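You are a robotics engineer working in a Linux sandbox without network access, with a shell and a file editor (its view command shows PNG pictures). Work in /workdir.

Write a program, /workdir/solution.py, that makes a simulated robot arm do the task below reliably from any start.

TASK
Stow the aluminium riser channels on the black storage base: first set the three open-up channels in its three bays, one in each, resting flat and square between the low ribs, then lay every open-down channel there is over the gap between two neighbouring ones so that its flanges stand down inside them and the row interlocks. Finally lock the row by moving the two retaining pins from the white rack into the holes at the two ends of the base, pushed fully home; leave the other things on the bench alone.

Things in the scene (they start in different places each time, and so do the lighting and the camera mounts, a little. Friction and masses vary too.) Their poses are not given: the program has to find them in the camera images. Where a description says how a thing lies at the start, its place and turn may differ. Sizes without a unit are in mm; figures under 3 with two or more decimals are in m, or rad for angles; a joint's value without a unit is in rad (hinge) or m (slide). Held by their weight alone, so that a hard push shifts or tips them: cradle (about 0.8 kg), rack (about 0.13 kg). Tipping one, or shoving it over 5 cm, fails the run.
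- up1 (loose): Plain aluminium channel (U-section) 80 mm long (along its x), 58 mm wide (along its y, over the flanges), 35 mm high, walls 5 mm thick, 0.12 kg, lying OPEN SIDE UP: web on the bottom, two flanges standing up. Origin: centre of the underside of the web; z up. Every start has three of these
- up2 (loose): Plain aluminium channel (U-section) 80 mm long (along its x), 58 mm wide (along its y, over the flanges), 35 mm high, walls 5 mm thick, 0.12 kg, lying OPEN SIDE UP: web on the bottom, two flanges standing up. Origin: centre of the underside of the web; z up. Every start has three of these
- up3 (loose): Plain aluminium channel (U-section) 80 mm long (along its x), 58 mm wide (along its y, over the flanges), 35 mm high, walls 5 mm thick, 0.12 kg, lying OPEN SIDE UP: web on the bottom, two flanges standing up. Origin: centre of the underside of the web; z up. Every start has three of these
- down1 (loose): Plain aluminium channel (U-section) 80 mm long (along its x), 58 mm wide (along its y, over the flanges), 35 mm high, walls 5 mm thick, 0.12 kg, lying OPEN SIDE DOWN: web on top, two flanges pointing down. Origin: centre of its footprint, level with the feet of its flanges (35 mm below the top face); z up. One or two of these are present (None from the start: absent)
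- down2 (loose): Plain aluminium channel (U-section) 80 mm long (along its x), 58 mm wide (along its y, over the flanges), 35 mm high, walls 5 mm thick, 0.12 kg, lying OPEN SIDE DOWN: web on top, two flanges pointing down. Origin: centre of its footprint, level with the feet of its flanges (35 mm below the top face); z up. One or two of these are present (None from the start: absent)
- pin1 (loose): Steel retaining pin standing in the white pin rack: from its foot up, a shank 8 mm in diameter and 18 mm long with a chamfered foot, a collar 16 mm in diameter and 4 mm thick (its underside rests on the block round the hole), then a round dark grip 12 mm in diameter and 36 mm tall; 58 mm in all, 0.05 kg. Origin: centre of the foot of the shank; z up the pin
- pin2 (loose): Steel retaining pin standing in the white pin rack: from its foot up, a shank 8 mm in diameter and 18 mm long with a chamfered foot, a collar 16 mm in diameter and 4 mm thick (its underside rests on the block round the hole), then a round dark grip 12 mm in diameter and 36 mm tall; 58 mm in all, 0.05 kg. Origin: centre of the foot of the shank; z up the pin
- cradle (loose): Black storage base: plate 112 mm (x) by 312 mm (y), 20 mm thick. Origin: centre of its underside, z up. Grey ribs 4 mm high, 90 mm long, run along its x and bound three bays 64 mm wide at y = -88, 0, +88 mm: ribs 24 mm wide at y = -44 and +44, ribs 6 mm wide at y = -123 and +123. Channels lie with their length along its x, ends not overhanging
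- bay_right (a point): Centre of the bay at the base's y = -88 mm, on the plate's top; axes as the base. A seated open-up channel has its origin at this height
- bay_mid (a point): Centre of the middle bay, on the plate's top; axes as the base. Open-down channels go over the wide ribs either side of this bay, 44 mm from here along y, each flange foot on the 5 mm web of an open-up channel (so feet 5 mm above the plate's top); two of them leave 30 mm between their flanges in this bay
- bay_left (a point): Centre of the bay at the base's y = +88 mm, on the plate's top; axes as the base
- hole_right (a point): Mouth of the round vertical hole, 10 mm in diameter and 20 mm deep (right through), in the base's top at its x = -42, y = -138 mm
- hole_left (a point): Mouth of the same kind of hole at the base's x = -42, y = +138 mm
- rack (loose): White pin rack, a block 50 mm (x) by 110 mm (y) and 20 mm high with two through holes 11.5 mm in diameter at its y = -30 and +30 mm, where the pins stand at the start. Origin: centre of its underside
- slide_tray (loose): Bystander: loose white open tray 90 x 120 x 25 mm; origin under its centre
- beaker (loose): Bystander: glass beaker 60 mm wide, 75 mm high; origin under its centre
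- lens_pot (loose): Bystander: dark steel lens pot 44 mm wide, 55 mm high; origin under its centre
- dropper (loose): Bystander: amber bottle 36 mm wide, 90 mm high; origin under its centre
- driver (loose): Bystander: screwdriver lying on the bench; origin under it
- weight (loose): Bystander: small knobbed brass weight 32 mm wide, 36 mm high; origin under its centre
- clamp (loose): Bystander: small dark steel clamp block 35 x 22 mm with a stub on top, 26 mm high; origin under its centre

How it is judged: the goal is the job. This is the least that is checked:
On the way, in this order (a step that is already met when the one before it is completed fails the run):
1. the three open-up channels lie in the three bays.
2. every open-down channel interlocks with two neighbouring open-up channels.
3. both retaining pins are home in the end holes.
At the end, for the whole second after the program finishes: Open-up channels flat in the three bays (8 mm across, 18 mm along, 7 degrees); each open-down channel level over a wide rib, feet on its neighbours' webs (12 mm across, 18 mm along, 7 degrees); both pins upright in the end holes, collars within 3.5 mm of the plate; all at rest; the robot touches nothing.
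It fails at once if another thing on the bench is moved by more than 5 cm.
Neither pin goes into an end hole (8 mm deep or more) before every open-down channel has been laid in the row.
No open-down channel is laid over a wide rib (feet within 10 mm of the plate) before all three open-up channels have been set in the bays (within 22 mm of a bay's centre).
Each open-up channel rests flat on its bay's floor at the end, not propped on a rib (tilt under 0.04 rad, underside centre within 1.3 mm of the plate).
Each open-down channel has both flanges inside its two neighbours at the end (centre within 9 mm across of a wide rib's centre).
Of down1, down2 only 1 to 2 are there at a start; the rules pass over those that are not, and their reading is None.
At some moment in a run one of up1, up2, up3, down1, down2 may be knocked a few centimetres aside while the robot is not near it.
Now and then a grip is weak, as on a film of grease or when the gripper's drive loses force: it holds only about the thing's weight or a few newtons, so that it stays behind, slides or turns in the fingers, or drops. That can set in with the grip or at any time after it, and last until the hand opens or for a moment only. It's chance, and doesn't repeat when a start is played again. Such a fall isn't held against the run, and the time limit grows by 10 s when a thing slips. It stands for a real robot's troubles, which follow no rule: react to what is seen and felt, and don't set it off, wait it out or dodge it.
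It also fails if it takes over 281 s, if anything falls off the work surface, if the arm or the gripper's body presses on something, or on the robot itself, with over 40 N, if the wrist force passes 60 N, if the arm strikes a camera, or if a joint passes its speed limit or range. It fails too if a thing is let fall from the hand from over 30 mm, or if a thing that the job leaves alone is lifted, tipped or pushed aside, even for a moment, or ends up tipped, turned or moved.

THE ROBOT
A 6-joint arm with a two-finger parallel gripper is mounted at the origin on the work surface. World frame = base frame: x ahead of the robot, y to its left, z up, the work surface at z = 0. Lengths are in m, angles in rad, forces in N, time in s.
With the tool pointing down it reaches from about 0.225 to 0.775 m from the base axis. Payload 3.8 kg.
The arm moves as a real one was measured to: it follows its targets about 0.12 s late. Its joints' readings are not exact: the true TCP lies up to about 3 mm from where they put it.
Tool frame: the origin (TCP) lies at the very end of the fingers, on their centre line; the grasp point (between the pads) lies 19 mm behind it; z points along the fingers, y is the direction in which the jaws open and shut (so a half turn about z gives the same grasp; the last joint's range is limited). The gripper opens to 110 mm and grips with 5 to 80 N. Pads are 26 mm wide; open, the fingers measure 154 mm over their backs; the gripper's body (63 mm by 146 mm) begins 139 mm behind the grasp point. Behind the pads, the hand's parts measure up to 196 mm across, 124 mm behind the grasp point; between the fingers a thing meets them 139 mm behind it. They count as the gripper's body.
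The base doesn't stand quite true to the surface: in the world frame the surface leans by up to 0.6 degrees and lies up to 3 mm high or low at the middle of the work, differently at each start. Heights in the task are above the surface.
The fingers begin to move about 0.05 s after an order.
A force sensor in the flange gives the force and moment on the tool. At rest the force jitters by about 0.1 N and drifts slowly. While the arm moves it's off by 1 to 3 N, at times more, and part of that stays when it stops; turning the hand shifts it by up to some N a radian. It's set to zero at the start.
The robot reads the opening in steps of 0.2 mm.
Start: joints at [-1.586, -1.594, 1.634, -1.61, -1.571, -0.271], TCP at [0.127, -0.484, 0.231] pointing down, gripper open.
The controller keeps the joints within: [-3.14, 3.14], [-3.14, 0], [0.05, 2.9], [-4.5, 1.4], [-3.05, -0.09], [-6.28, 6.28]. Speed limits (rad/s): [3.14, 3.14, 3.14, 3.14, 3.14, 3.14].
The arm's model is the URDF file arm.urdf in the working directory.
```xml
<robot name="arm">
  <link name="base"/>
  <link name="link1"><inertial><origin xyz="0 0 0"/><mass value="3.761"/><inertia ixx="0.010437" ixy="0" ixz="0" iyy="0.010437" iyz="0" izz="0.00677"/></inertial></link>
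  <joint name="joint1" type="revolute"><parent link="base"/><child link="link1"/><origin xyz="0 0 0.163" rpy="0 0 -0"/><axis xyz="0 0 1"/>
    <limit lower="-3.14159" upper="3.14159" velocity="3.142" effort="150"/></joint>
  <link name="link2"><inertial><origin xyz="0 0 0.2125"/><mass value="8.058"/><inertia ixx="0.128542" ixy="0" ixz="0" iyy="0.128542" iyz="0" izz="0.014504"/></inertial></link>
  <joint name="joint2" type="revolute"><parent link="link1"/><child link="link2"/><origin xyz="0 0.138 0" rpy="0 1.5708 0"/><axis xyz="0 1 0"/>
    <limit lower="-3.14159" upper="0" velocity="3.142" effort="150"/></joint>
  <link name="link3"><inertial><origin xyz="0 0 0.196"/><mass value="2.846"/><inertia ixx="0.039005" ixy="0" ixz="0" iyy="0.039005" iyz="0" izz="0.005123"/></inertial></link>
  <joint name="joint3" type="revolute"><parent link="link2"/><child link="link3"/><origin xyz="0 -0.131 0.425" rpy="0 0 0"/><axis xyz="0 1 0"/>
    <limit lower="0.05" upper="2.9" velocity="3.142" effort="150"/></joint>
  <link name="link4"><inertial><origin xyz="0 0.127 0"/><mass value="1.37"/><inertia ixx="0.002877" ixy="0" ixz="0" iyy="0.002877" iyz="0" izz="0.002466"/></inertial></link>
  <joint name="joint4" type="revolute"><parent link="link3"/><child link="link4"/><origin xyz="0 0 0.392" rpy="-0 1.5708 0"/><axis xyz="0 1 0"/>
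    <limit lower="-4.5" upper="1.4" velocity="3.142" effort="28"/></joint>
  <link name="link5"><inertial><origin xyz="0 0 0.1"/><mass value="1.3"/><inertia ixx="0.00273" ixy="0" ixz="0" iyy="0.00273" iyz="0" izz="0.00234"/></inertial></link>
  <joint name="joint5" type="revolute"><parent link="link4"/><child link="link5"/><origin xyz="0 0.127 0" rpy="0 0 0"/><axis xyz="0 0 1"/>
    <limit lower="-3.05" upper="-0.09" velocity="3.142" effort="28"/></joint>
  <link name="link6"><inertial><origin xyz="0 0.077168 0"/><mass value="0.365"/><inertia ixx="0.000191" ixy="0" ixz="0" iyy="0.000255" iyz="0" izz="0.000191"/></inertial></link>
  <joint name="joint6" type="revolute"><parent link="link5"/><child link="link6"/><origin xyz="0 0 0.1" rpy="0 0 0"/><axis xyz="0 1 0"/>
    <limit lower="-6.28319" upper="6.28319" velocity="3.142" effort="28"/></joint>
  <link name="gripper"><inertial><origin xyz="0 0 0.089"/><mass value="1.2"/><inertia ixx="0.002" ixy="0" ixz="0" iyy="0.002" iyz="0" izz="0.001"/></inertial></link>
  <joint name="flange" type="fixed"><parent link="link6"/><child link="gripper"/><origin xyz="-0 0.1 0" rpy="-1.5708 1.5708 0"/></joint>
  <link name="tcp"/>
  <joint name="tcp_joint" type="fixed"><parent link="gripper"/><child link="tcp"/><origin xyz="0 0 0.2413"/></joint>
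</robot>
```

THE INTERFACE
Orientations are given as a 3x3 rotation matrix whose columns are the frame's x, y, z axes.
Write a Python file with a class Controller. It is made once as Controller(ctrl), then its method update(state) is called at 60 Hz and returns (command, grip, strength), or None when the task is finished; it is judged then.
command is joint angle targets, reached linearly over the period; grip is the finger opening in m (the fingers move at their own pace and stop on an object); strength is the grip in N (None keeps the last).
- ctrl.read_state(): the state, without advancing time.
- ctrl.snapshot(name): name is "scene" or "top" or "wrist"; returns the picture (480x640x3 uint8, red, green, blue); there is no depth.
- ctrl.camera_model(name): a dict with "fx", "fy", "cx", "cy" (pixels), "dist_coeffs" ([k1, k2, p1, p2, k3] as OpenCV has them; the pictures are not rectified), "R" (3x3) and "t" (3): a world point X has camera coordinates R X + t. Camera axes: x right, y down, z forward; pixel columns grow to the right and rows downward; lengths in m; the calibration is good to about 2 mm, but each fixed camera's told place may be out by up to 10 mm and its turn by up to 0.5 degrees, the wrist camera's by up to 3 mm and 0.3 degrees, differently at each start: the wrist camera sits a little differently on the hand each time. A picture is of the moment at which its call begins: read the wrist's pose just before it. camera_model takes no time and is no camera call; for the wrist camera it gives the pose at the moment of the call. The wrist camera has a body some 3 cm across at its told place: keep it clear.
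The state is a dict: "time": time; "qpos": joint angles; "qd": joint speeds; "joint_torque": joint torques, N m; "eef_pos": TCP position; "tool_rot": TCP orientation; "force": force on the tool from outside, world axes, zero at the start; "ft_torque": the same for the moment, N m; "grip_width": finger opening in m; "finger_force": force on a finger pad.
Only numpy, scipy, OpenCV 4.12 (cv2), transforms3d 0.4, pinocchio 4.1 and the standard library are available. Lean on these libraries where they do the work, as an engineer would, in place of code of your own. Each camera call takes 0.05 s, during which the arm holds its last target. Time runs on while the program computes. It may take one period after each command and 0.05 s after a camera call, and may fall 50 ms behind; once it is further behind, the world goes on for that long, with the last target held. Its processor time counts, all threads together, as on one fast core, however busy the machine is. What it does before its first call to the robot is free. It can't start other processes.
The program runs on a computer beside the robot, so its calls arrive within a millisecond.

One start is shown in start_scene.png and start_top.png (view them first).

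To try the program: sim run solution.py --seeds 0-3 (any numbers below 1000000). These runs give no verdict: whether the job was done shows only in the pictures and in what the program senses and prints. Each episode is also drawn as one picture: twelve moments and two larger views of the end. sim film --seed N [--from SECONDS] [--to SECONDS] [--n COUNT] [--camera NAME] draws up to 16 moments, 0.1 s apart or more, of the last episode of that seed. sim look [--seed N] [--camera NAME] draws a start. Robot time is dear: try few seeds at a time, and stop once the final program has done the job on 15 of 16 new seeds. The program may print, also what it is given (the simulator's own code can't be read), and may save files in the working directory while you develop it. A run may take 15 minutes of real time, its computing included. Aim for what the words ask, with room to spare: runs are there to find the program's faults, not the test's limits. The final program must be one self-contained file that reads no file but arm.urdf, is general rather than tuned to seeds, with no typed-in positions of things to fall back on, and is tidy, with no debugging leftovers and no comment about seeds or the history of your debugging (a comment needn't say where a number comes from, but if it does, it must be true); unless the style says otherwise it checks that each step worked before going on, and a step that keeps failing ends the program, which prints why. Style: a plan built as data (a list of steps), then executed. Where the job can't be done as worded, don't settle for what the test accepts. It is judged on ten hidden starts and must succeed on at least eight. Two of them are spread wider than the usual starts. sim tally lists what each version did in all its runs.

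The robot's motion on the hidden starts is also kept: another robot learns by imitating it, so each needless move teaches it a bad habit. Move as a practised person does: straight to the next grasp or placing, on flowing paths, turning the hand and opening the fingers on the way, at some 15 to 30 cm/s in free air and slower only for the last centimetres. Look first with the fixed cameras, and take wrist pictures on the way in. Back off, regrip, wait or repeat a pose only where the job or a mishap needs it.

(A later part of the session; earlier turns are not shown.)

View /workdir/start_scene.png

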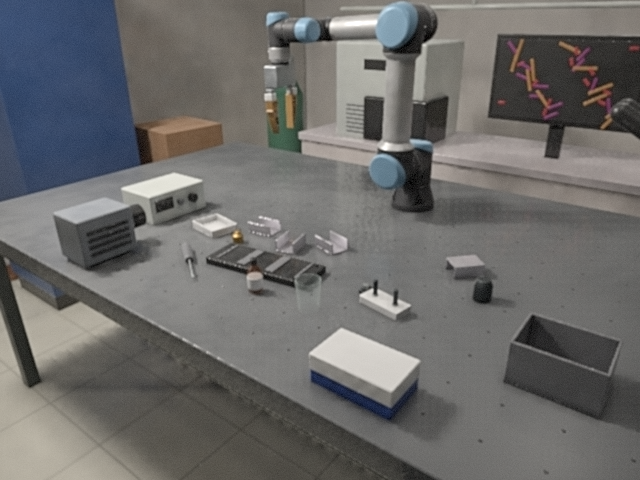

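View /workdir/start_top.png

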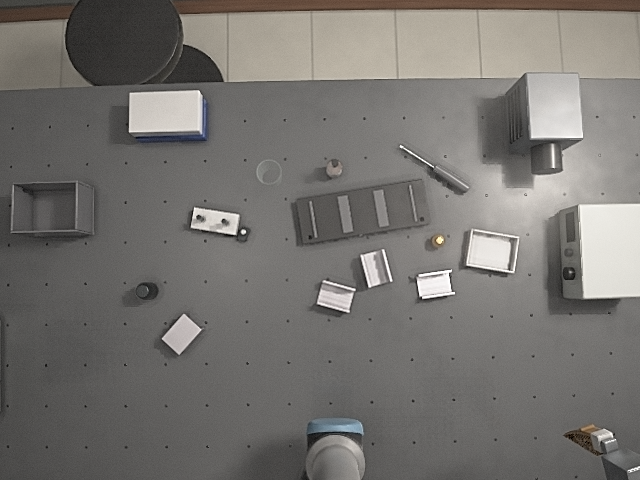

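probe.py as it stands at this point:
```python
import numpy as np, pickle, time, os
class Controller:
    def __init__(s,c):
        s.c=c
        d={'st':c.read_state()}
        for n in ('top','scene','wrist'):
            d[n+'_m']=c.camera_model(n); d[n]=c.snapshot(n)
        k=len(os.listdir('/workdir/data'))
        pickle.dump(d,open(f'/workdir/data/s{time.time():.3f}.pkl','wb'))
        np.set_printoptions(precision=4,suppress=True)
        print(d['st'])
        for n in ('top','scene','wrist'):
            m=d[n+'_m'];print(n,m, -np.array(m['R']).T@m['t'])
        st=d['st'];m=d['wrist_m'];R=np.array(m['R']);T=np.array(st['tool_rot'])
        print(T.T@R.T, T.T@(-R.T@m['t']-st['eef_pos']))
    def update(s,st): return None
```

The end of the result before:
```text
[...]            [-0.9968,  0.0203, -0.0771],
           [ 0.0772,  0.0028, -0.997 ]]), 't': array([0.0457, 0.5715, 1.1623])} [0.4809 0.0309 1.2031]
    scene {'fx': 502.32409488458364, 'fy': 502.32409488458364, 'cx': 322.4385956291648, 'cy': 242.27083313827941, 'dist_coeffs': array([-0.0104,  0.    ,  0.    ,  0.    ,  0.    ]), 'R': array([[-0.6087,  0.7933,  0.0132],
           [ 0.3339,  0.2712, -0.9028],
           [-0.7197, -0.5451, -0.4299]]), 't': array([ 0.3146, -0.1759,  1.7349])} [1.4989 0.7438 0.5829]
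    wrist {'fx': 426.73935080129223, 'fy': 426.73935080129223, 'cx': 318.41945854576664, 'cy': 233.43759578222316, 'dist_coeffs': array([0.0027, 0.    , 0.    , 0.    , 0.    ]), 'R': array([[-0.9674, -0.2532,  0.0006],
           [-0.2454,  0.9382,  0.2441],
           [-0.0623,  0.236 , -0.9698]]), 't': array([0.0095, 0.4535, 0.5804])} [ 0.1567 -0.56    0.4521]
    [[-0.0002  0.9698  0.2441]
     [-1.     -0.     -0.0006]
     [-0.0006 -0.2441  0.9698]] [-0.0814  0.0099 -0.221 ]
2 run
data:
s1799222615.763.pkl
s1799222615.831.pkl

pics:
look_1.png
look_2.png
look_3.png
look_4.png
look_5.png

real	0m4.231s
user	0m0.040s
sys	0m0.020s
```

```bash
cd /workdir; rm data/*; cat > probe.py <<'E'
import numpy as np, pickle, time, os
class Controller:
    def __init__(s,c):
        d={'st':c.read_state()}
        for n in ('top','scene','wrist'):
            d[n+'_m']=c.camera_model(n); d[n]=c.snapshot(n)
        pickle.dump(d,open(f'/workdir/data/s{time.time():.4f}.pkl','wb'))
    def update(s,st): return None
E
sim run probe.py --seeds 0-39 | tail -3; ls data | wc -l
cat > mont.py <<'E'
import pickle,glob,cv2,numpy as np
D=[pickle.load(open(f,'rb')) for f in sorted(glob.glob('data/s*.pkl'))]
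for k in range(2):
    ims=[cv2.putText(d['top'][110:410,60:580,::-1].copy(),str(k*20+i),(5,20),0,.7,(0,255,255),2) for i,d in enumerate(D[k*20:k*20+20])]
    cv2.imwrite(f'm{k}.png',np.vstack([np.hstack(ims[i:i+4]) for i in range(0,20,4)]))
E
python3 mont.py
```

View /workdir/m0.png

View /workdir/m1.png

```text
seed 39: ran (1.45 s)
  peaks (forces smoothed over 0.04 s; joint_speed as a share of its limit): {'wrist_N': 0.03, 'joint_speed': 0.0}
40 run
40
```

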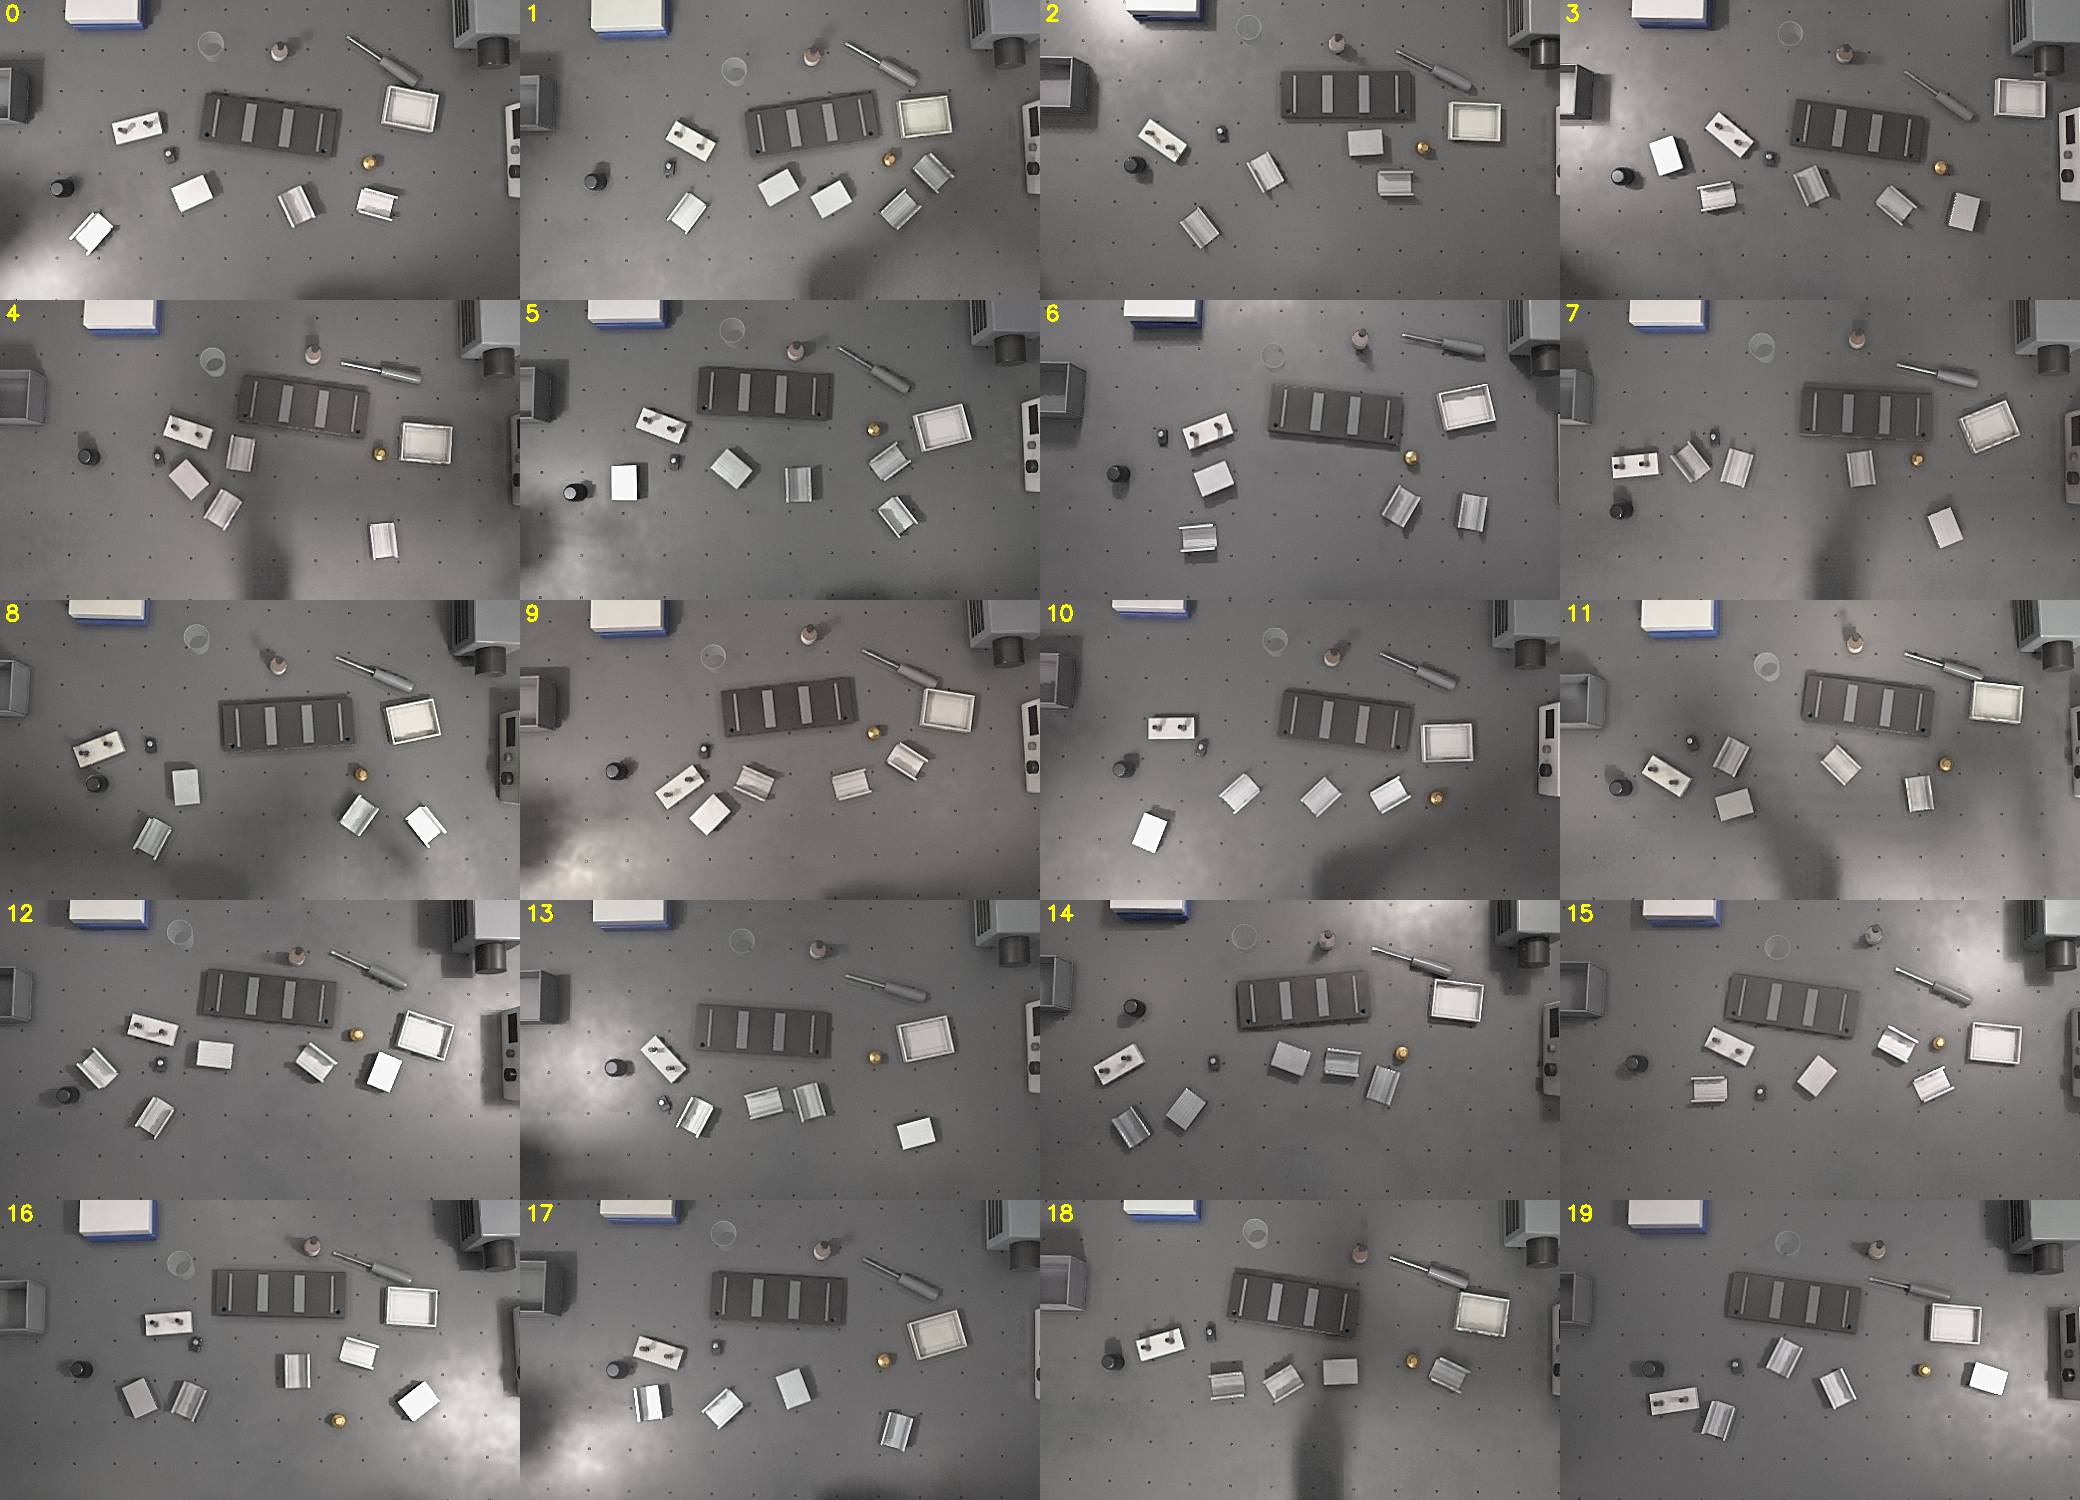

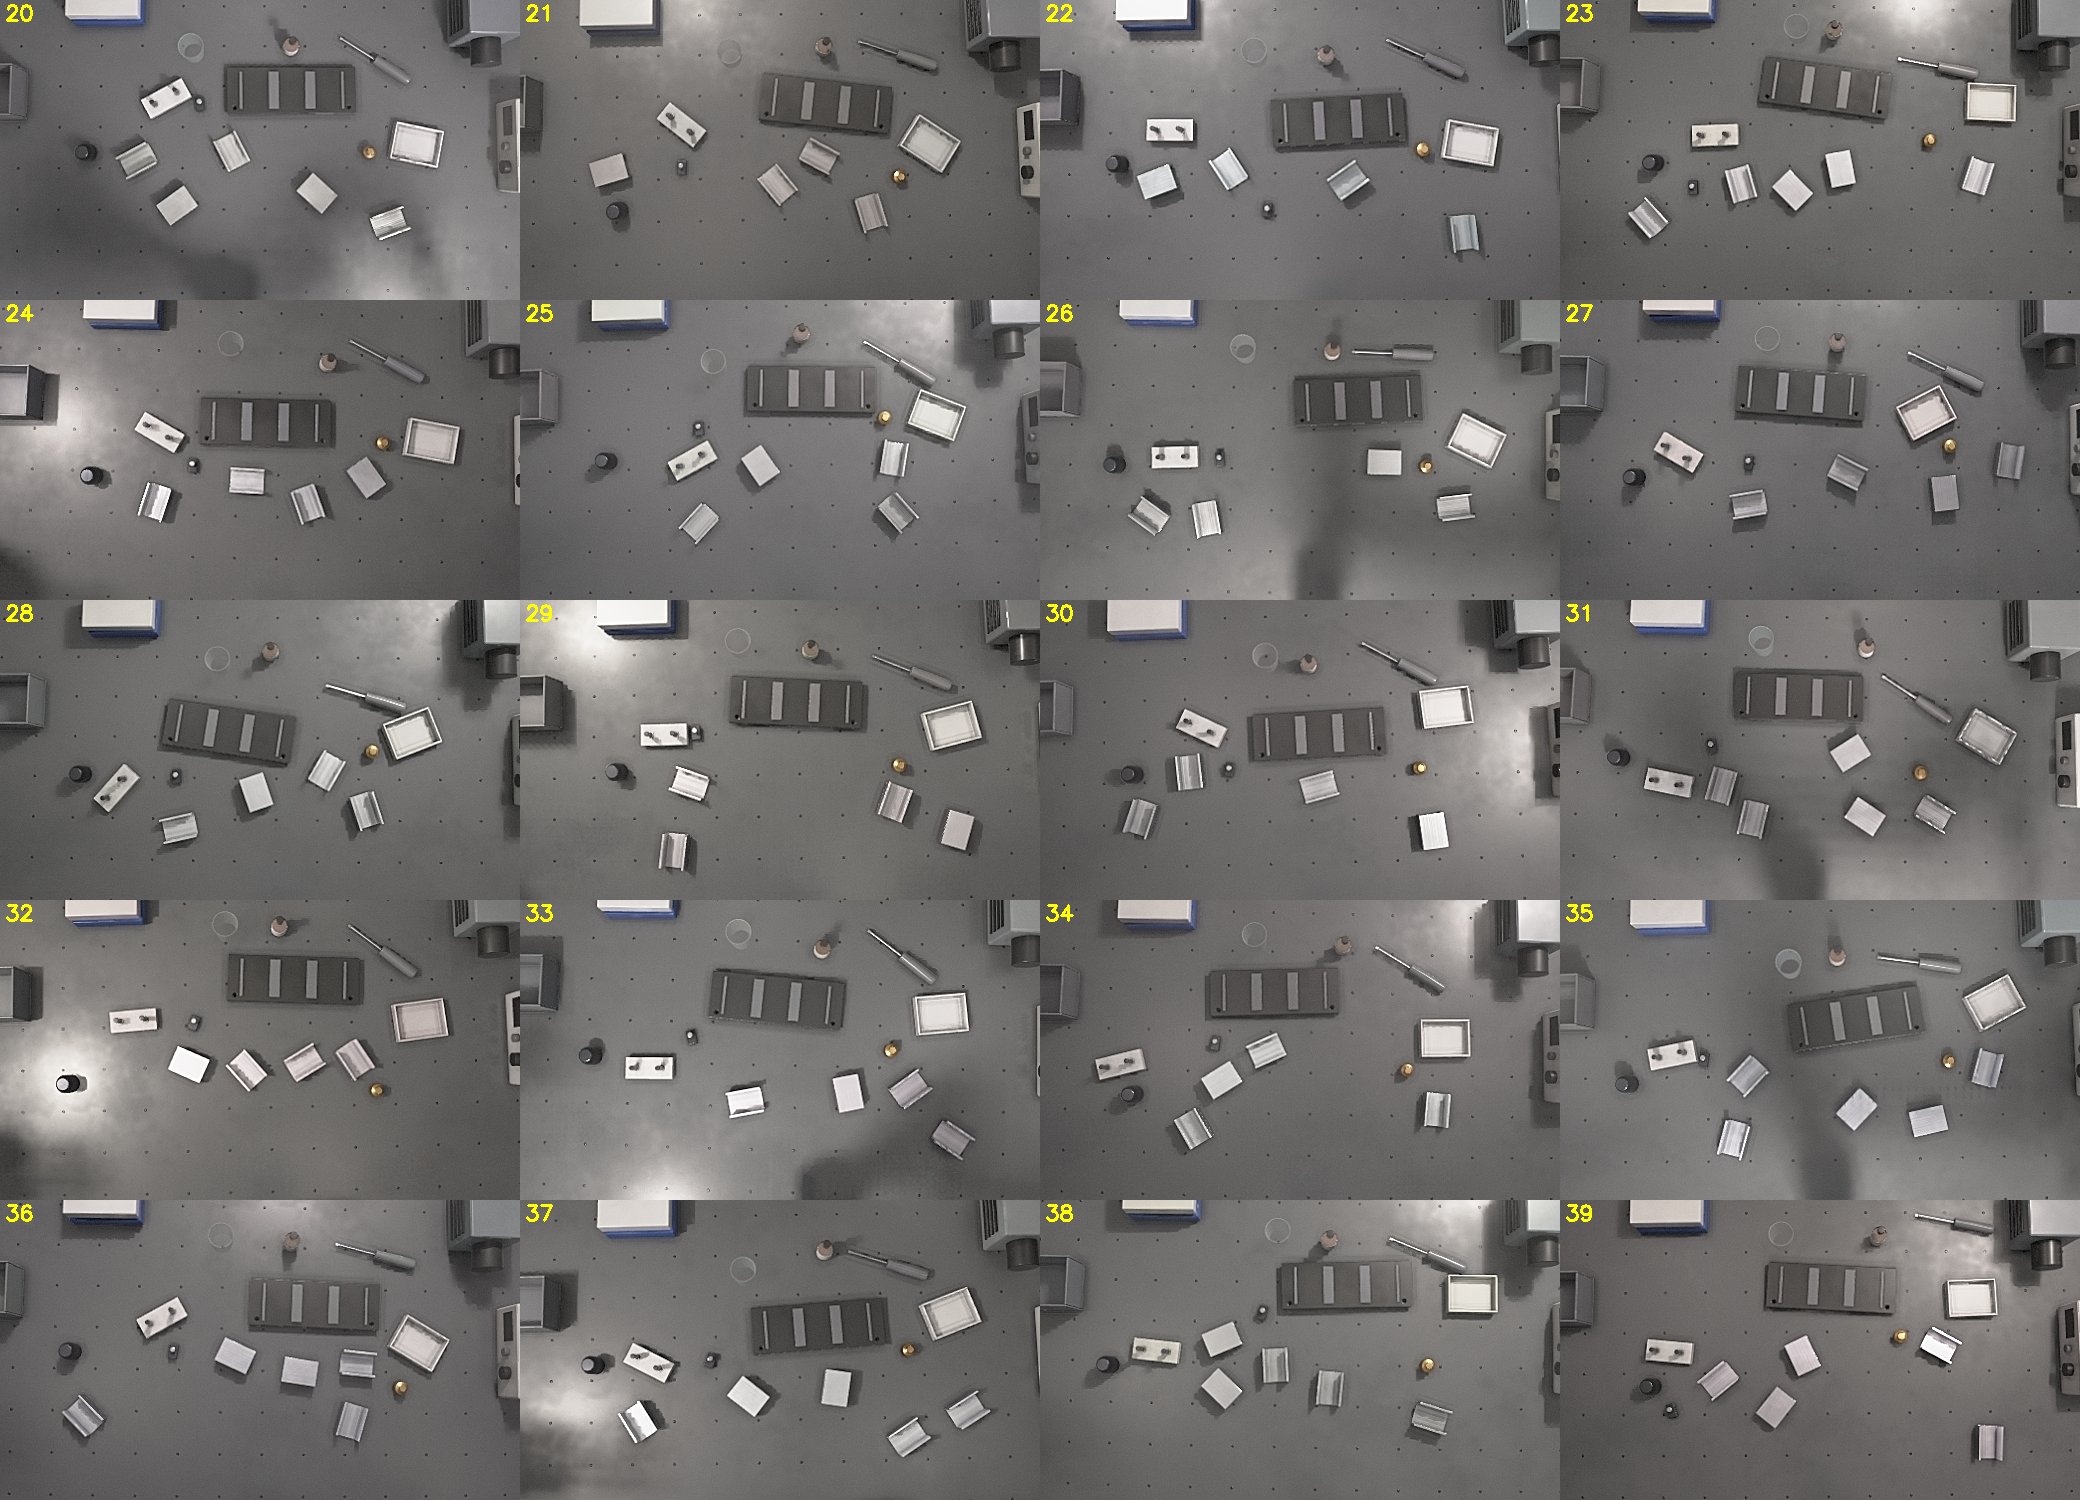

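```bash
cd /workdir; cat > vis.py <<'E'
import cv2
import numpy as np
from scipy.spatial.transform import Rotation
cv2.setNumThreads(1)
MM = 1e-3

def pose(position=(0, 0, 0), yaw=0.0):
    T = np.eye(4)
    T[:2, :2] = [[np.cos(yaw), -np.sin(yaw)], [np.sin(yaw), np.cos(yaw)]]
    T[:3, 3] = position
    return T
def apply(T, p): return np.asarray(p) @ T[:3, :3].T + T[:3, 3]
def yaw_of(T): return np.arctan2(T[1, 0], T[0, 0])
inv = np.linalg.inv

class Shape:
    def __init__(self, edges, boxes, top, step=5):
        pts, tan = [], []
        for a, b in np.array(edges, float):
            L = np.linalg.norm(b - a)
            n = max(1, round(L / step))
            pts.append(a + np.outer((np.arange(n) + .5) / n, b - a))
            tan.append(np.tile((b - a) / L, (n, 1)))
        self.points, self.tangents = np.vstack(pts) * MM, np.vstack(tan)
        self.boxes = np.array(boxes, float) * MM
        self.top = top * MM
    def hides(self, eye, points):
        lo, hi = self.boxes[:, None, 0] + .2 * MM, self.boxes[:, None, 1] - .2 * MM
        d = 1 / (eye - points + 1e-12)
        a, b = (lo - points) * d, (hi - points) * d
        enter, leave = np.minimum(a, b).max(2), np.maximum(a, b).min(2)
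        return ((enter < leave) & (leave > 0)).any(0)
    def outline(self, eye):
        seen = ~self.hides(eye, self.points)
        return self.points[seen], self.tangents[seen]

def loop(c): return list(zip(c, c[1:] + c[:1]))
def rect(x, y0, y1, z): return loop([(-x, y0, z), (x, y0, z), (x, y1, z), (-x, y1, z)])
def channel(up):
    z = (lambda h: h) if up else (lambda h: 35 - h)
    sec = [(-29, 0), (29, 0), (29, 35), (24, 35), (24, 5), (-24, 5), (-24, 35), (-29, 35)]
    edges = [e for x in (-40, 40) for e in loop([(x, y, z(h)) for y, h in sec])]
    edges += [((-40, y, z(h)), (40, y, z(h))) for y, h in sec if h != 5]
    boxes = [np.sort([(-40, a, z(0)), (40, b, z(h))], axis=0) for a, b, h in ((-29, 29, 5), (-29, -24, 35), (24, 29, 35))]
    return Shape(edges, boxes, 35)
UP, DOWN = channel(True), channel(False)
RIBS = ((-126, -120), (-56, -32), (32, 56), (120, 126))
BASE = Shape(rect(56, -156, 156, 20) + [e for a, b in RIBS for e in rect(45, a, b, 24)],
             [((-56, -156, 0), (56, 156, 20))], 22, 8)
RACK = Shape(rect(25, -55, 55, 20), [((-25, -55, 0), (25, 55, 20))], 20)

class View:
    def __init__(self, image, m):
        self.K = np.array([[m['fx'], 0, m['cx']], [0, m['fy'], m['cy']], [0, 0, 1]])
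        self.rgb = cv2.undistort(image, self.K, np.asarray(m['dist_coeffs'], float))
        self.grey = cv2.cvtColor(self.rgb, cv2.COLOR_RGB2GRAY).astype(np.float32)
        self.T = np.eye(4); self.T[:3, :3] = m['R']; self.T[:3, 3] = m['t']
    @property
    def eye(self): return inv(self.T)[:3, 3]
    def project(self, P):
        c = apply(self.T, P) @ self.K.T
        return c[..., :2] / c[..., 2:]
    def sample(self, px):
        return cv2.remap(self.grey, np.asarray(px, np.float32), None, cv2.INTER_LINEAR, borderMode=cv2.BORDER_REPLICATE)
    def plan_view(self, corner, size, cell, z):
        P = self.K @ self.T[:3]
        H = P @ np.array([[cell, 0, corner[0]], [0, cell, corner[1]], [0, 0, z], [0, 0, 1]])
        return cv2.warpPerspective(self.grey, H, size, flags=cv2.INTER_LINEAR | cv2.WARP_INVERSE_MAP, borderMode=cv2.BORDER_REPLICATE)

BINS = 12
def search(view, shape, centre, reach, yaws, cell):
    z = centre[2] + shape.top
    n = int(reach / cell)
    pad = int((np.linalg.norm(shape.points[:, :2], axis=1).max() + .03) / cell)
    side = 2 * (n + pad) + 1
    img = cv2.GaussianBlur(view.plan_view(centre[:2] - (n + pad) * cell, (side, side), cell, z), (0, 0), .7)
    gx, gy = cv2.Sobel(img, -1, 1, 0, scale=1/8), cv2.Sobel(img, -1, 0, 1, scale=1/8)
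    mag, ang = cv2.cartToPolar(gx, gy)
    strength = mag / (mag + 4)
    c2, s2 = np.cos(2 * ang), np.sin(2 * ang)
    maps = [strength * np.maximum(c2 * np.float32(np.cos(a)) + s2 * np.float32(np.sin(a)), 0) ** 2 for a in np.arange(BINS) * 2 * np.pi / BINS]
    eye = view.eye
    scores = np.zeros((len(yaws), 2 * n + 1, 2 * n + 1), np.float32)
    for score, yaw in zip(scores, yaws):
        T = pose(centre, yaw)
        p, t = shape.outline(apply(inv(T), eye))
        flat = np.abs(t[:, 2]) < .5
        p, t = apply(T, p[flat][::2]), t[flat][::2] @ T[:3, :3].T
        p = eye + (p - eye) * ((z - eye[2]) / (p[:, 2:] - eye[2]))
        cells = np.clip(np.rint((p[:, :2] - centre[:2]) / cell).astype(int) + pad, 0, 2 * pad)
        bins = np.rint((np.arctan2(t[:, 1], t[:, 0]) / np.pi + .5) * BINS).astype(int) % BINS
        for (i, j), b in zip(cells.tolist(), bins.tolist()):
            score += maps[b][j:j + 2 * n + 1, i:i + 2 * n + 1]
        score /= len(p)
    best = scores.max(0)
    js, is_ = np.nonzero(best >= cv2.dilate(best, np.ones((9, 9))))
    found = [(best[j, i], pose(centre + [(i - n) * cell, (j - n) * cell, 0], yaws[scores[:, j, i].argmax()])) for j, i in zip(js, is_)]
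    return sorted(found, key=lambda f: -f[0])

def edges_near(view, shape, T, reach, hidden=None):
    p, t = shape.outline(apply(inv(T), view.eye))
    P = apply(T, p)
    px = view.project(P)
    along = view.project(P + t @ T[:3, :3].T * MM) - px
    size = np.linalg.norm(along, axis=1, keepdims=True)
    ok = (px > 4).all(1) & (px < (636, 476)).all(1) & (size[:, 0] > .25 * size.max())
    if hidden: ok &= ~hidden(P, px)
    P, px, along = P[ok], px[ok], (along / size)[ok]
    normal = along[:, ::-1] * (1, -1)
    s = np.arange(-reach - 1, reach + 1.01, .5)
    line = px[:, None] + s[:, None] * normal[:, None]
    prof = sum(view.sample(line + k * along[:, None]) for k in (-1.5, 0, 1.5)) / 3
    g = np.abs(prof[:, 2:] - prof[:, :-2]); s = s[1:-1]
    a, b, c = g[:, :-2], g[:, 1:-1], g[:, 2:]; s = s[1:-1]
    merit = np.where((b >= a) & (b > c), b / (b + 10) * np.exp(-.5 * (s / (.7 * reach)) ** 2), 0)
    k = merit.argmax(1); r = np.arange(len(k))
    a, b, c = a[r, k], b[r, k], c[r, k]
    off = s[k] + .25 * (a - c) / np.minimum(a - 2 * b + c, -1e-6)
    w = np.where(merit[r, k] > 0, b * b / (b * b + 25), 0)
    return P, px, normal, np.where(w > 0, off, 0), w

def fit(view, shape, T, slack, reaches=(4, 3, 2, 2), hidden=None):
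    total = np.zeros(6)
    prior = np.diag(1 / np.maximum(np.asarray(slack, float), 1e-6) ** 2)
    T = T.copy()
    for reach in reaches:
        P, px, normal, off, w = edges_near(view, shape, T, reach, hidden)
        arm = P - T[:3, 3]
        grad = np.stack([((view.project(P + e * 1e-4) - px) * normal).sum(1) / 1e-4 for e in np.eye(3)], 1)
        J = np.hstack([grad @ T[:3, :3], np.cross(arm, grad) @ T[:3, :3]])
        d = np.zeros(6)
        for scale in (reach, reach / 2, reach / 3, reach / 4):
            W = w / (1 + ((off - J @ d) / scale) ** 2) ** 2
            d = np.linalg.solve(J.T @ (W[:, None] * J) + prior, J.T @ (W * off) - prior @ total)
        total += d
        T[:3, 3] += T[:3, :3] @ d[:3]
        T[:3, :3] = T[:3, :3] @ Rotation.from_rotvec(d[3:]).as_matrix()
    return T, float(np.mean(w * np.exp(-.5 * ((off - J @ d) / .6) ** 2)))
FLAT = (.02, .02, 0, 0, 0, .2)
def draw(img, view, shape, T, col, k=1):
    p, t = shape.outline(apply(inv(T), view.eye))
    for u in view.project(apply(T, p)): cv2.circle(img, tuple(np.rint((u + .5) * k - .5).astype(int).tolist()), 1 if k>2 else 0, col, -1)
E
cat > t1.py <<'E'
from vis import *
import pickle,glob,time
D=[pickle.load(open(f,'rb')) for f in sorted(glob.glob('data/s*.pkl'))]
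Y=np.radians(np.arange(0,180,6))
def sweep(v,shape,cell=.003,Y=Y):
    out=[]
    for x in (.3,.6):
        for y in (-.45,-.15,.15,.45):
            out+=search(v,shape,np.array([x,y,0]),.155,Y,cell)[:6]
    return sorted(out,key=lambda f:-f[0])
for k,d in enumerate(D):
    v=View(d['top'],d['top_m']); t=time.time()
    s=''
    for sh in (BASE,RACK):
        c=sweep(v,sh,Y=np.radians(np.arange(0,180,3)) if sh is BASE else Y)[:5]
        f=sorted([fit(v,sh,T,FLAT,(3,2,2)) for _,T in c],key=lambda f:-f[1])
        s+=' | '+' '.join('%.2f(%.2f,%.2f)'%(q,T[0,3],T[1,3]) for T,q in f[:3])
    c=sorted(sweep(v,UP)+sweep(v,DOWN),key=lambda f:-f[0]);cc=[]
    for q,T in c:
        if all(np.linalg.norm((T-U)[:2,3])>.04 for _,U in cc): cc.append((q,T))
    print(k,'%.2f'%(time.time()-t),s)
    print('    ',' '.join('%.2f[%.2f %.2f](%.2f,%.2f)'%(q,fit(v,UP,T,FLAT,(3,2,2))[1],fit(v,DOWN,T,FLAT,(3,2,2))[1],T[0,3],T[1,3]) for q,T in cc[:7]))
E
python3 t1.py
```

```text
0 1.38  | 0.79(0.62,0.00) 0.79(0.62,0.00) 0.49(0.61,-0.09) | 0.79(0.60,-0.60) 0.76(0.57,-0.60) 0.75(0.50,-0.60)
     0.83[0.75 0.91](0.46,0.18) 0.73[0.92 0.83](0.43,-0.06) 0.70[0.53 0.48](0.61,0.30) 0.70[0.67 0.54](0.37,0.42) 0.70[0.84 0.83](0.43,-0.25) 0.61[0.52 0.44](0.49,-0.59) 0.60[0.49 0.54](0.65,-0.30)
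1 1.20  | 0.71(0.61,-0.04) 0.44(0.60,0.05) 0.41(0.62,-0.10) | 0.96(0.58,0.25) 0.76(0.59,-0.58) 0.76(0.49,-0.58)
     0.79[0.85 0.98](0.46,0.04) 0.78[0.77 0.89](0.43,-0.08) 0.71[0.93 0.81](0.40,-0.24) 0.70[0.68 0.69](0.57,0.24) 0.70[0.90 0.77](0.40,0.26) 0.63[0.78 0.70](0.49,-0.32) 0.59[0.61 0.74](0.63,-0.28)
2 1.62  | 0.80(0.68,-0.07) 0.51(0.68,-0.15) 0.48(0.67,0.02) | 0.92(0.55,0.37) 0.81(0.60,-0.61) 0.77(0.57,-0.61)
     0.78[0.73 0.92](0.56,-0.11) 0.75[0.92 0.89](0.48,0.12) 0.75[0.95 0.83](0.46,-0.19) 0.73[0.95 0.90](0.34,0.28) 0.67[0.61 0.47](0.55,0.37) 0.65[0.48 0.55](0.60,-0.38) 0.61[0.46 0.42](0.48,-0.60)
3 1.33  | 0.74(0.61,-0.07) 0.46(0.60,-0.16) 0.44(0.62,0.02) | 0.89(0.60,0.24) 0.78(0.61,-0.60) 0.76(0.58,-0.60)
     0.80[0.73 0.84](0.42,-0.33) 0.77[0.52 0.72](0.54,0.39) 0.73[0.93 0.85](0.45,0.26) 0.71[0.95 0.90](0.48,0.04) 0.67[0.67 0.58](0.59,0.23) 0.64[0.48 0.43](0.49,-0.59) 0.64[0.87 0.76](0.43,-0.16)
4 1.49  | 0.70(0.66,-0.07) 0.48(0.65,-0.15) 0.45(0.68,0.02) | 0.92(0.60,0.21) 0.64(0.48,-0.59) 0.61(0.59,-0.59)
     0.78[0.63 0.83](0.49,0.21) 0.75[0.77 0.74](0.35,-0.25) 0.69[0.93 0.90](0.55,0.09) 0.69[0.95 0.86](0.42,0.12) 0.67[0.66 0.68](0.59,0.20) 0.54[0.37 0.45](0.58,-0.34) 0.48[0.38 0.37](0.47,-0.58)
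5 1.73  | 0.65(0.68,0.06) 0.43(0.68,-0.03) 0.39(0.68,0.04) | 0.94(0.61,0.30) 0.94(0.61,0.30) 0.79(0.59,-0.59)
     0.82[0.79 0.95](0.50,0.14) 0.80[0.63 0.81](0.48,0.39) 0.73[0.92 0.88](0.46,-0.02) 0.73[0.84 0.77](0.38,-0.25) 0.69[0.74 0.71](0.51,-0.23) 0.65[0.65 0.60](0.61,0.30) 0.61[0.45 0.33](0.47,-0.58)
6 1.87  | 0.80(0.64,-0.04) 0.49(0.64,-0.13) 0.48(0.65,0.05) | 0.84(0.59,0.26) 0.80(0.60,-0.60) 0.77(0.57,-0.60)
     0.80[0.74 0.84](0.48,0.24) 0.71[0.86 0.79](0.42,-0.36) 0.71[0.85 0.79](0.43,-0.20) 0.66[0.88 0.80](0.34,0.27) 0.65[0.53 0.55](0.59,0.25) 0.59[0.63 0.71](0.63,0.05) 0.59[0.48 0.59](0.65,-0.35)
7 1.43  | 0.68(0.65,-0.09) 0.42(0.65,-0.03) 0.42(0.65,-0.01) | 0.94(0.52,0.46) 0.73(0.57,-0.61) 0.71(0.61,-0.60)
     0.79[0.84 0.80](0.52,0.21) 0.76[0.57 0.68](0.38,-0.28) 0.71[0.88 0.89](0.52,-0.08) 0.67[0.61 0.53](0.52,0.45) 0.62[0.79 0.65](0.53,0.32) 0.56[0.65 0.75](0.62,-0.37) 0.52[0.43 0.65](0.64,-0.01)
8 1.86  | 0.76(0.62,-0.06) 0.48(0.62,-0.15) 0.43(0.61,0.03) | 0.79(0.55,0.39) 0.67(0.49,-0.61) 0.66(0.57,-0.61)
     0.83[0.64 0.79](0.46,0.18) 0.73[0.78 0.77](0.40,-0.23) 0.70[0.74 0.64](0.38,-0.39) 0.68[0.77 0.57](0.34,0.26) 0.65[0.59 0.63](0.55,0.38) 0.64[0.59 0.70](0.63,-0.33) 0.59[0.40 0.40](0.61,-0.60)
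9 1.79  | 0.74(0.67,0.01) 0.58(0.67,0.00) 0.43(0.68,-0.08) | 0.97(0.49,0.27) 0.80(0.61,-0.59) 0.77(0.50,-0.59)
     0.83[0.72 0.95](0.42,0.20) 0.73[0.89 0.87](0.48,-0.14) 0.70[0.96 0.89](0.49,0.09) 0.69[0.88 0.78](0.53,-0.27) 0.69[0.72 0.67](0.49,0.26) 0.58[0.35 0.41](0.65,-0.38) 0.56[0.51 0.41](0.49,-0.59)
10 1.83  | 0.72(0.60,-0.09) 0.46(0.59,-0.18) 0.42(0.59,-0.15) | 0.85(0.58,0.33) 0.61(0.49,-0.59) 0.57(0.54,-0.59)
     0.76[0.52 0.74](0.32,0.37) 0.73[0.94 0.82](0.43,-0.20) 0.73[0.86 0.82](0.42,-0.04) 0.72[0.66 0.62](0.58,0.32) 0.72[0.92 0.89](0.43,0.16) 0.64[0.66 0.73](0.55,-0.32) 0.54[0.56 0.64](0.60,0.00)
11 1.75  | 0.78(0.66,-0.08) 0.48(0.67,0.01) 0.47(0.65,-0.17) | 0.93(0.49,0.41) 0.64(0.56,-0.60) 0.64(0.49,-0.60)
     0.79[0.91 0.84](0.44,-0.20) 0.78[0.73 0.95](0.42,0.25) 0.74[0.97 0.91](0.51,-0.01) 0.71[0.65 0.86](0.53,0.26) 0.70[0.50 0.48](0.49,0.41) 0.55[0.50 0.41](0.55,-0.59) 0.54[0.40 0.50](0.66,-0.37)
12 1.82  | 0.83(0.68,-0.00) 0.82(0.68,-0.00) 0.51(0.67,-0.09) | 0.82(0.60,0.28) 0.72(0.61,0.30) 0.65(0.57,-0.59)
     0.82[0.80 0.94](0.55,0.13) 0.79[0.56 0.74](0.50,-0.27) 0.72[0.77 0.63](0.51,0.41) 0.70[0.75 0.65](0.40,0.27) 0.69[0.84 0.74](0.53,-0.10) 0.67[0.73 0.60](0.60,0.26) 0.59[0.49 0.51](0.60,-0.34)
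13 1.31  | 0.73(0.61,0.08) 0.47(0.60,-0.01) 0.47(0.61,0.17) | 0.94(0.54,0.32) 0.81(0.60,-0.59) 0.75(0.58,-0.59)
     0.82[0.49 0.80](0.35,-0.29) 0.73[0.94 0.93](0.43,0.07) 0.72[0.94 0.87](0.43,-0.03) 0.72[0.82 0.65](0.40,0.24) 0.64[0.63 0.45](0.53,0.31) 0.57[0.60 0.74](0.57,-0.29) 0.56[0.39 0.32](0.49,-0.59)
14 1.31  | 0.81(0.66,0.02) 0.50(0.65,0.11) 0.49(0.67,-0.07) | 0.97(0.49,0.46) 0.77(0.57,-0.59) 0.75(0.60,-0.59)
     0.79[0.65 0.94](0.51,0.05) 0.76[0.59 0.84](0.39,0.29) 0.73[0.89 0.90](0.46,-0.17) 0.69[0.86 0.78](0.34,0.42) 0.68[0.90 0.79](0.51,-0.07) 0.68[0.58 0.55](0.49,0.44) 0.59[0.54 0.56](0.65,-0.32)
15 1.16  | 0.83(0.65,0.11) 0.53(0.64,0.03) 0.49(0.67,0.20) | 0.94(0.55,0.26) 0.69(0.60,-0.59) 0.68(0.50,-0.59)
     0.77[0.88 0.98](0.48,0.05) 0.75[0.81 0.71](0.56,-0.14) 0.68[0.79 0.80](0.45,0.30) 0.66[0.72 0.69](0.46,-0.22) 0.66[0.64 0.69](0.55,0.25) 0.62[0.52 0.62](0.56,-0.34) 0.58[0.42 0.33](0.56,-0.58)
16 1.31  | 0.81(0.70,-0.02) 0.51(0.70,-0.11) 0.49(0.70,0.07) | 0.85(0.63,0.25) 0.79(0.71,0.12) 0.67(0.54,-0.21)
     0.82[0.83 0.73](0.55,-0.20) 0.77[0.94 0.92](0.51,-0.05) 0.73[0.58 0.76](0.43,-0.34) 0.73[0.65 0.79](0.45,0.32) 0.67[0.59 0.68](0.63,0.24) 0.66[0.80 0.67](0.44,0.21) 0.65[0.48 0.55](0.65,-0.30)
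17 1.31  | 0.74(0.66,0.06) 0.41(0.66,-0.02) 0.36(0.66,0.04) | 0.93(0.53,0.34) 0.70(0.59,-0.58) 0.66(0.51,-0.58)
     0.80[0.82 0.97](0.45,0.02) 0.74[0.95 0.83](0.40,0.18) 0.72[0.64 0.65](0.35,-0.23) 0.70[0.66 0.60](0.52,0.33) 0.62[0.62 0.77](0.58,-0.31) 0.61[0.66 0.69](0.40,0.36) 0.61[0.35 0.31](0.47,-0.58)
18 1.28  | 0.75(0.65,0.06) 0.46(0.65,0.09) 0.46(0.66,0.15) | 0.87(0.54,0.38) 0.66(0.50,-0.59) 0.66(0.60,-0.59)
     0.76[0.78 0.95](0.49,-0.05) 0.72[0.64 0.54](0.54,0.38) 0.70[0.72 0.86](0.46,0.08) 0.63[0.87 0.76](0.45,0.22) 0.59[0.68 0.71](0.64,0.15) 0.59[0.62 0.71](0.63,0.06) 0.56[0.69 0.69](0.49,-0.31)
19 1.58  | 0.74(0.68,0.08) 0.44(0.67,-0.00) 0.44(0.67,-0.00) | 0.92(0.44,0.37) 0.91(0.44,0.37) 0.54(0.61,-0.58)
     0.79[0.48 0.70](0.50,-0.38) 0.74[0.97 0.90](0.48,-0.02) 0.72[0.76 0.67](0.40,0.26) 0.70[0.89 0.80](0.55,0.11) 0.64[0.47 0.61](0.63,-0.27) 0.60[0.68 0.46](0.44,0.36) 0.57[0.38 0.57](0.49,-0.58)
20 1.34  | 0.63(0.69,-0.07) 0.46(0.69,0.02) 0.38(0.70,-0.10) | 0.78(0.67,0.23) 0.70(0.69,0.07) 0.58(0.58,-0.37)
     0.83[0.77 0.94](0.41,0.20) 0.80[0.74 0.89](0.44,-0.13) 0.75[0.94 0.95](0.54,0.07) 0.70[0.73 0.70](0.52,0.29) 0.68[0.75 0.75](0.66,0.25) 0.64[0.70 0.65](0.36,-0.31) 0.58[0.48 0.57](0.57,-0.35)
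21 1.01  | 0.79(0.69,-0.09) 0.52(0.67,-0.18) 0.49(0.68,-0.16) | 0.94(0.64,0.25) 0.71(0.60,-0.59) 0.66(0.58,-0.59)
     0.78[0.57 0.71](0.53,0.42) 0.71[0.87 0.81](0.56,-0.07) 0.70[0.90 0.81](0.42,-0.19) 0.69[0.94 0.92](0.49,0.03) 0.63[0.70 0.63](0.63,0.24) 0.62[0.48 0.54](0.59,-0.32) 0.56[0.36 0.42](0.62,-0.59)
22 1.12  | 0.80(0.62,-0.05) 0.49(0.62,0.04) 0.47(0.62,-0.14) | 0.80(0.60,0.35) 0.79(0.59,-0.60) 0.78(0.57,-0.60)
     0.77[0.56 0.71](0.48,0.38) 0.76[0.92 0.85](0.51,0.20) 0.71[0.61 0.48](0.60,0.34) 0.67[0.91 0.81](0.47,-0.07) 0.67[0.69 0.60](0.35,-0.34) 0.63[0.63 0.67](0.56,-0.34) 0.56[0.40 0.33](0.61,-0.60)
23 1.04  | 0.76(0.69,0.01) 0.61(0.69,0.00) 0.47(0.68,-0.08) | 0.86(0.57,0.28) 0.64(0.64,-0.39) 0.63(0.67,-0.39)
     0.84[0.80 0.95](0.44,0.09) 0.82[0.74 0.92](0.49,-0.03) 0.80[0.84 0.76](0.46,0.21) 0.74[0.82 0.76](0.48,-0.36) 0.66[0.61 0.60](0.57,0.26) 0.66[0.79 0.67](0.37,0.43) 0.63[0.49 0.61](0.65,-0.37)
24 0.96  | 0.72(0.62,0.05) 0.45(0.62,0.14) 0.43(0.62,-0.05) | 0.96(0.59,0.30) 0.96(0.59,0.30) 0.75(0.62,-0.10)
     0.81[0.94 0.91](0.48,0.08) 0.74[0.63 0.86](0.49,-0.20) 0.74[0.91 0.85](0.43,-0.06) 0.72[0.85 0.69](0.42,0.30) 0.69[0.80 0.79](0.58,0.28) 0.61[0.39 0.38](0.61,-0.58) 0.60[0.49 0.40](0.47,-0.58)
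25 1.00  | 0.70(0.68,-0.06) 0.49(0.68,-0.14) 0.45(0.68,0.03) | 0.99(0.51,0.23) 0.67(0.49,-0.60) 0.64(0.57,-0.60)
     0.80[0.87 0.97](0.49,0.07) 0.70[0.79 0.78](0.36,0.22) 0.69[0.89 0.81](0.50,-0.25) 0.68[0.70 0.63](0.51,0.22) 0.63[0.76 0.64](0.38,-0.25) 0.60[0.57 0.58](0.66,-0.14) 0.59[0.48 0.60](0.60,-0.33)
26 0.96  | 0.64(0.66,-0.10) 0.35(0.66,-0.08) 0.34(0.66,-0.13) | 0.94(0.52,0.34) 0.77(0.55,-0.59) 0.77(0.58,-0.59)
     0.83[0.79 0.87](0.51,-0.16) 0.75[0.93 0.85](0.37,0.26) 0.72[0.70 0.51](0.52,0.33) 0.66[0.61 0.52](0.38,0.39) 0.62[0.76 0.64](0.41,-0.34) 0.59[0.43 0.52](0.58,-0.37) 0.52[0.41 0.39](0.60,-0.58)
27 0.91  | 0.78(0.68,0.09) 0.50(0.68,-0.00) 0.50(0.68,-0.00) | 0.85(0.53,0.38) 0.81(0.61,-0.60) 0.76(0.58,-0.60)
     0.72[0.66 0.89](0.45,-0.27) 0.70[0.95 0.80](0.41,0.20) 0.69[0.96 0.91](0.49,-0.03) 0.68[0.69 0.64](0.53,0.37) 0.64[0.72 0.74](0.53,-0.42) 0.64[0.50 0.53](0.62,-0.20) 0.60[0.59 0.65](0.67,0.17)
28 0.96  | 0.79(0.61,0.13) 0.50(0.60,0.04) 0.49(0.62,0.21) | 0.84(0.47,0.40) 0.70(0.57,-0.59) 0.67(0.50,-0.59)
     0.86[0.81 0.93](0.46,0.06) 0.77[0.89 0.83](0.52,-0.11) 0.77[0.83 0.69](0.43,-0.20) 0.67[0.93 0.83](0.38,0.24) 0.66[0.51 0.52](0.48,0.38) 0.64[0.56 0.51](0.59,-0.29) 0.57[0.48 0.43](0.56,-0.58)
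29 1.01  | 0.76(0.67,0.01) 0.76(0.67,0.01) 0.46(0.68,0.09) | 0.91(0.60,0.32) 0.77(0.60,-0.60) 0.77(0.57,-0.60)
     0.80[0.71 0.76](0.37,-0.36) 0.75[0.57 0.66](0.59,0.31) 0.71[0.85 0.72](0.48,0.26) 0.69[0.72 0.64](0.33,0.30) 0.68[0.87 0.79](0.43,-0.22) 0.61[0.62 0.76](0.61,-0.34) 0.59[0.53 0.60](0.66,0.09)
30 1.04  | 0.75(0.60,-0.03) 0.49(0.59,0.07) 0.48(0.60,-0.11) | 0.92(0.62,0.25) 0.78(0.59,0.12) 0.57(0.59,-0.60)
     0.80[0.69 0.81](0.37,-0.28) 0.77[0.97 0.89](0.47,-0.02) 0.74[0.89 0.83](0.51,0.28) 0.68[0.74 0.59](0.40,0.40) 0.64[0.45 0.61](0.64,-0.30) 0.63[0.64 0.64](0.61,0.24) 0.56[0.56 0.66](0.58,-0.03)
31 1.31  | 0.72(0.71,0.07) 0.42(0.71,0.15) 0.38(0.72,-0.02) | 0.93(0.49,0.37) 0.74(0.58,-0.59) 0.74(0.51,-0.59)
     0.81[0.79 0.93](0.57,-0.06) 0.80[0.79 0.96](0.42,-0.10) 0.70[0.88 0.82](0.49,0.25) 0.68[0.87 0.74](0.41,0.17) 0.64[0.64 0.58](0.49,0.36) 0.61[0.72 0.71](0.43,-0.26) 0.58[0.61 0.66](0.69,0.07)
32 1.11  | 0.72(0.70,-0.05) 0.44(0.70,-0.13) 0.43(0.71,0.04) | 0.88(0.61,0.34) 0.79(0.60,-0.58) 0.78(0.49,-0.58)
     0.81[0.66 0.84](0.51,0.21) 0.79[0.96 0.90](0.50,-0.06) 0.76[0.70 0.71](0.51,-0.19) 0.73[0.95 0.94](0.49,0.07) 0.65[0.65 0.52](0.61,0.33) 0.59[0.46 0.35](0.48,-0.58) 0.58[0.59 0.76](0.59,-0.33)
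33 0.99  | 0.71(0.65,0.05) 0.44(0.65,-0.04) 0.40(0.66,0.14) | 0.80(0.49,0.35) 0.73(0.59,-0.60) 0.69(0.57,-0.60)
     0.83[0.72 0.81](0.44,-0.12) 0.77[0.59 0.48](0.49,0.34) 0.76[0.88 0.85](0.41,0.12) 0.71[0.77 0.79](0.45,-0.26) 0.63[0.61 0.77](0.63,-0.32) 0.60[0.83 0.61](0.33,-0.38) 0.57[0.37 0.39](0.61,-0.59)
34 1.02  | 0.79(0.69,0.08) 0.48(0.69,0.17) 0.48(0.70,-0.00) | 0.98(0.51,0.45) 0.72(0.60,-0.60) 0.71(0.57,-0.60)
     0.83[0.74 0.85](0.48,0.20) 0.80[0.92 0.86](0.55,0.10) 0.73[0.84 0.79](0.36,0.27) 0.68[0.63 0.46](0.51,0.44) 0.68[0.53 0.59](0.58,-0.30) 0.65[0.82 0.77](0.41,-0.31) 0.59[0.55 0.61](0.67,0.17)
35 1.00  | 0.69(0.63,-0.05) 0.47(0.62,0.03) 0.43(0.63,-0.03) | 0.85(0.55,0.39) 0.76(0.60,-0.60) 0.75(0.57,-0.60)
     0.79[0.62 0.78](0.39,-0.22) 0.77[0.64 0.86](0.42,-0.05) 0.72[0.82 0.71](0.50,0.20) 0.71[0.79 0.63](0.51,-0.36) 0.71[0.80 0.62](0.35,0.24) 0.69[0.57 0.53](0.55,0.38) 0.54[0.48 0.51](0.67,-0.37)
36 1.01  | 0.75(0.66,-0.13) 0.48(0.66,-0.22) 0.46(0.66,-0.04) | 0.93(0.62,0.24) 0.72(0.60,-0.60) 0.66(0.57,-0.60)
     0.81[0.78 0.96](0.53,0.06) 0.77[0.75 0.89](0.50,-0.09) 0.69[0.52 0.54](0.63,0.22) 0.67[0.88 0.83](0.38,-0.22) 0.65[0.70 0.64](0.38,0.41) 0.64[0.52 0.60](0.57,-0.37) 0.63[0.79 0.74](0.52,-0.22)
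37 1.01  | 0.79(0.63,-0.04) 0.49(0.63,-0.13) 0.47(0.62,0.04) | 0.97(0.54,0.36) 0.73(0.64,-0.19) 0.53(0.61,-0.60)
     0.79[0.69 0.80](0.48,-0.09) 0.79[0.82 0.97](0.46,0.12) 0.68[0.77 0.69](0.40,0.38) 0.68[0.59 0.51](0.54,0.35) 0.67[0.69 0.68](0.36,-0.25) 0.66[0.67 0.57](0.42,-0.39) 0.63[0.51 0.44](0.49,-0.60)
38 1.07  | 0.78(0.70,-0.06) 0.51(0.70,-0.15) 0.48(0.70,0.03) | 0.95(0.53,0.39) 0.79(0.60,-0.59) 0.71(0.58,-0.59)
     0.83[0.75 0.80](0.44,0.23) 0.79[0.73 0.83](0.56,0.23) 0.75[0.94 0.90](0.50,0.10) 0.68[0.93 0.86](0.45,-0.02) 0.65[0.46 0.55](0.67,-0.35) 0.63[0.90 0.76](0.38,-0.27) 0.62[0.62 0.55](0.53,0.38)
39 0.94  | 0.85(0.71,-0.01) 0.53(0.71,0.07) 0.50(0.70,-0.10) | 0.92(0.55,0.38) 0.77(0.49,-0.60) 0.72(0.57,-0.60)
     0.81[0.80 0.95](0.54,0.06) 0.77[0.79 0.96](0.42,0.12) 0.74[0.73 0.74](0.57,-0.27) 0.71[0.86 0.72](0.49,0.26) 0.70[0.49 0.50](0.67,-0.32) 0.69[0.66 0.68](0.55,0.37) 0.68[0.78 0.69](0.33,-0.39)
```

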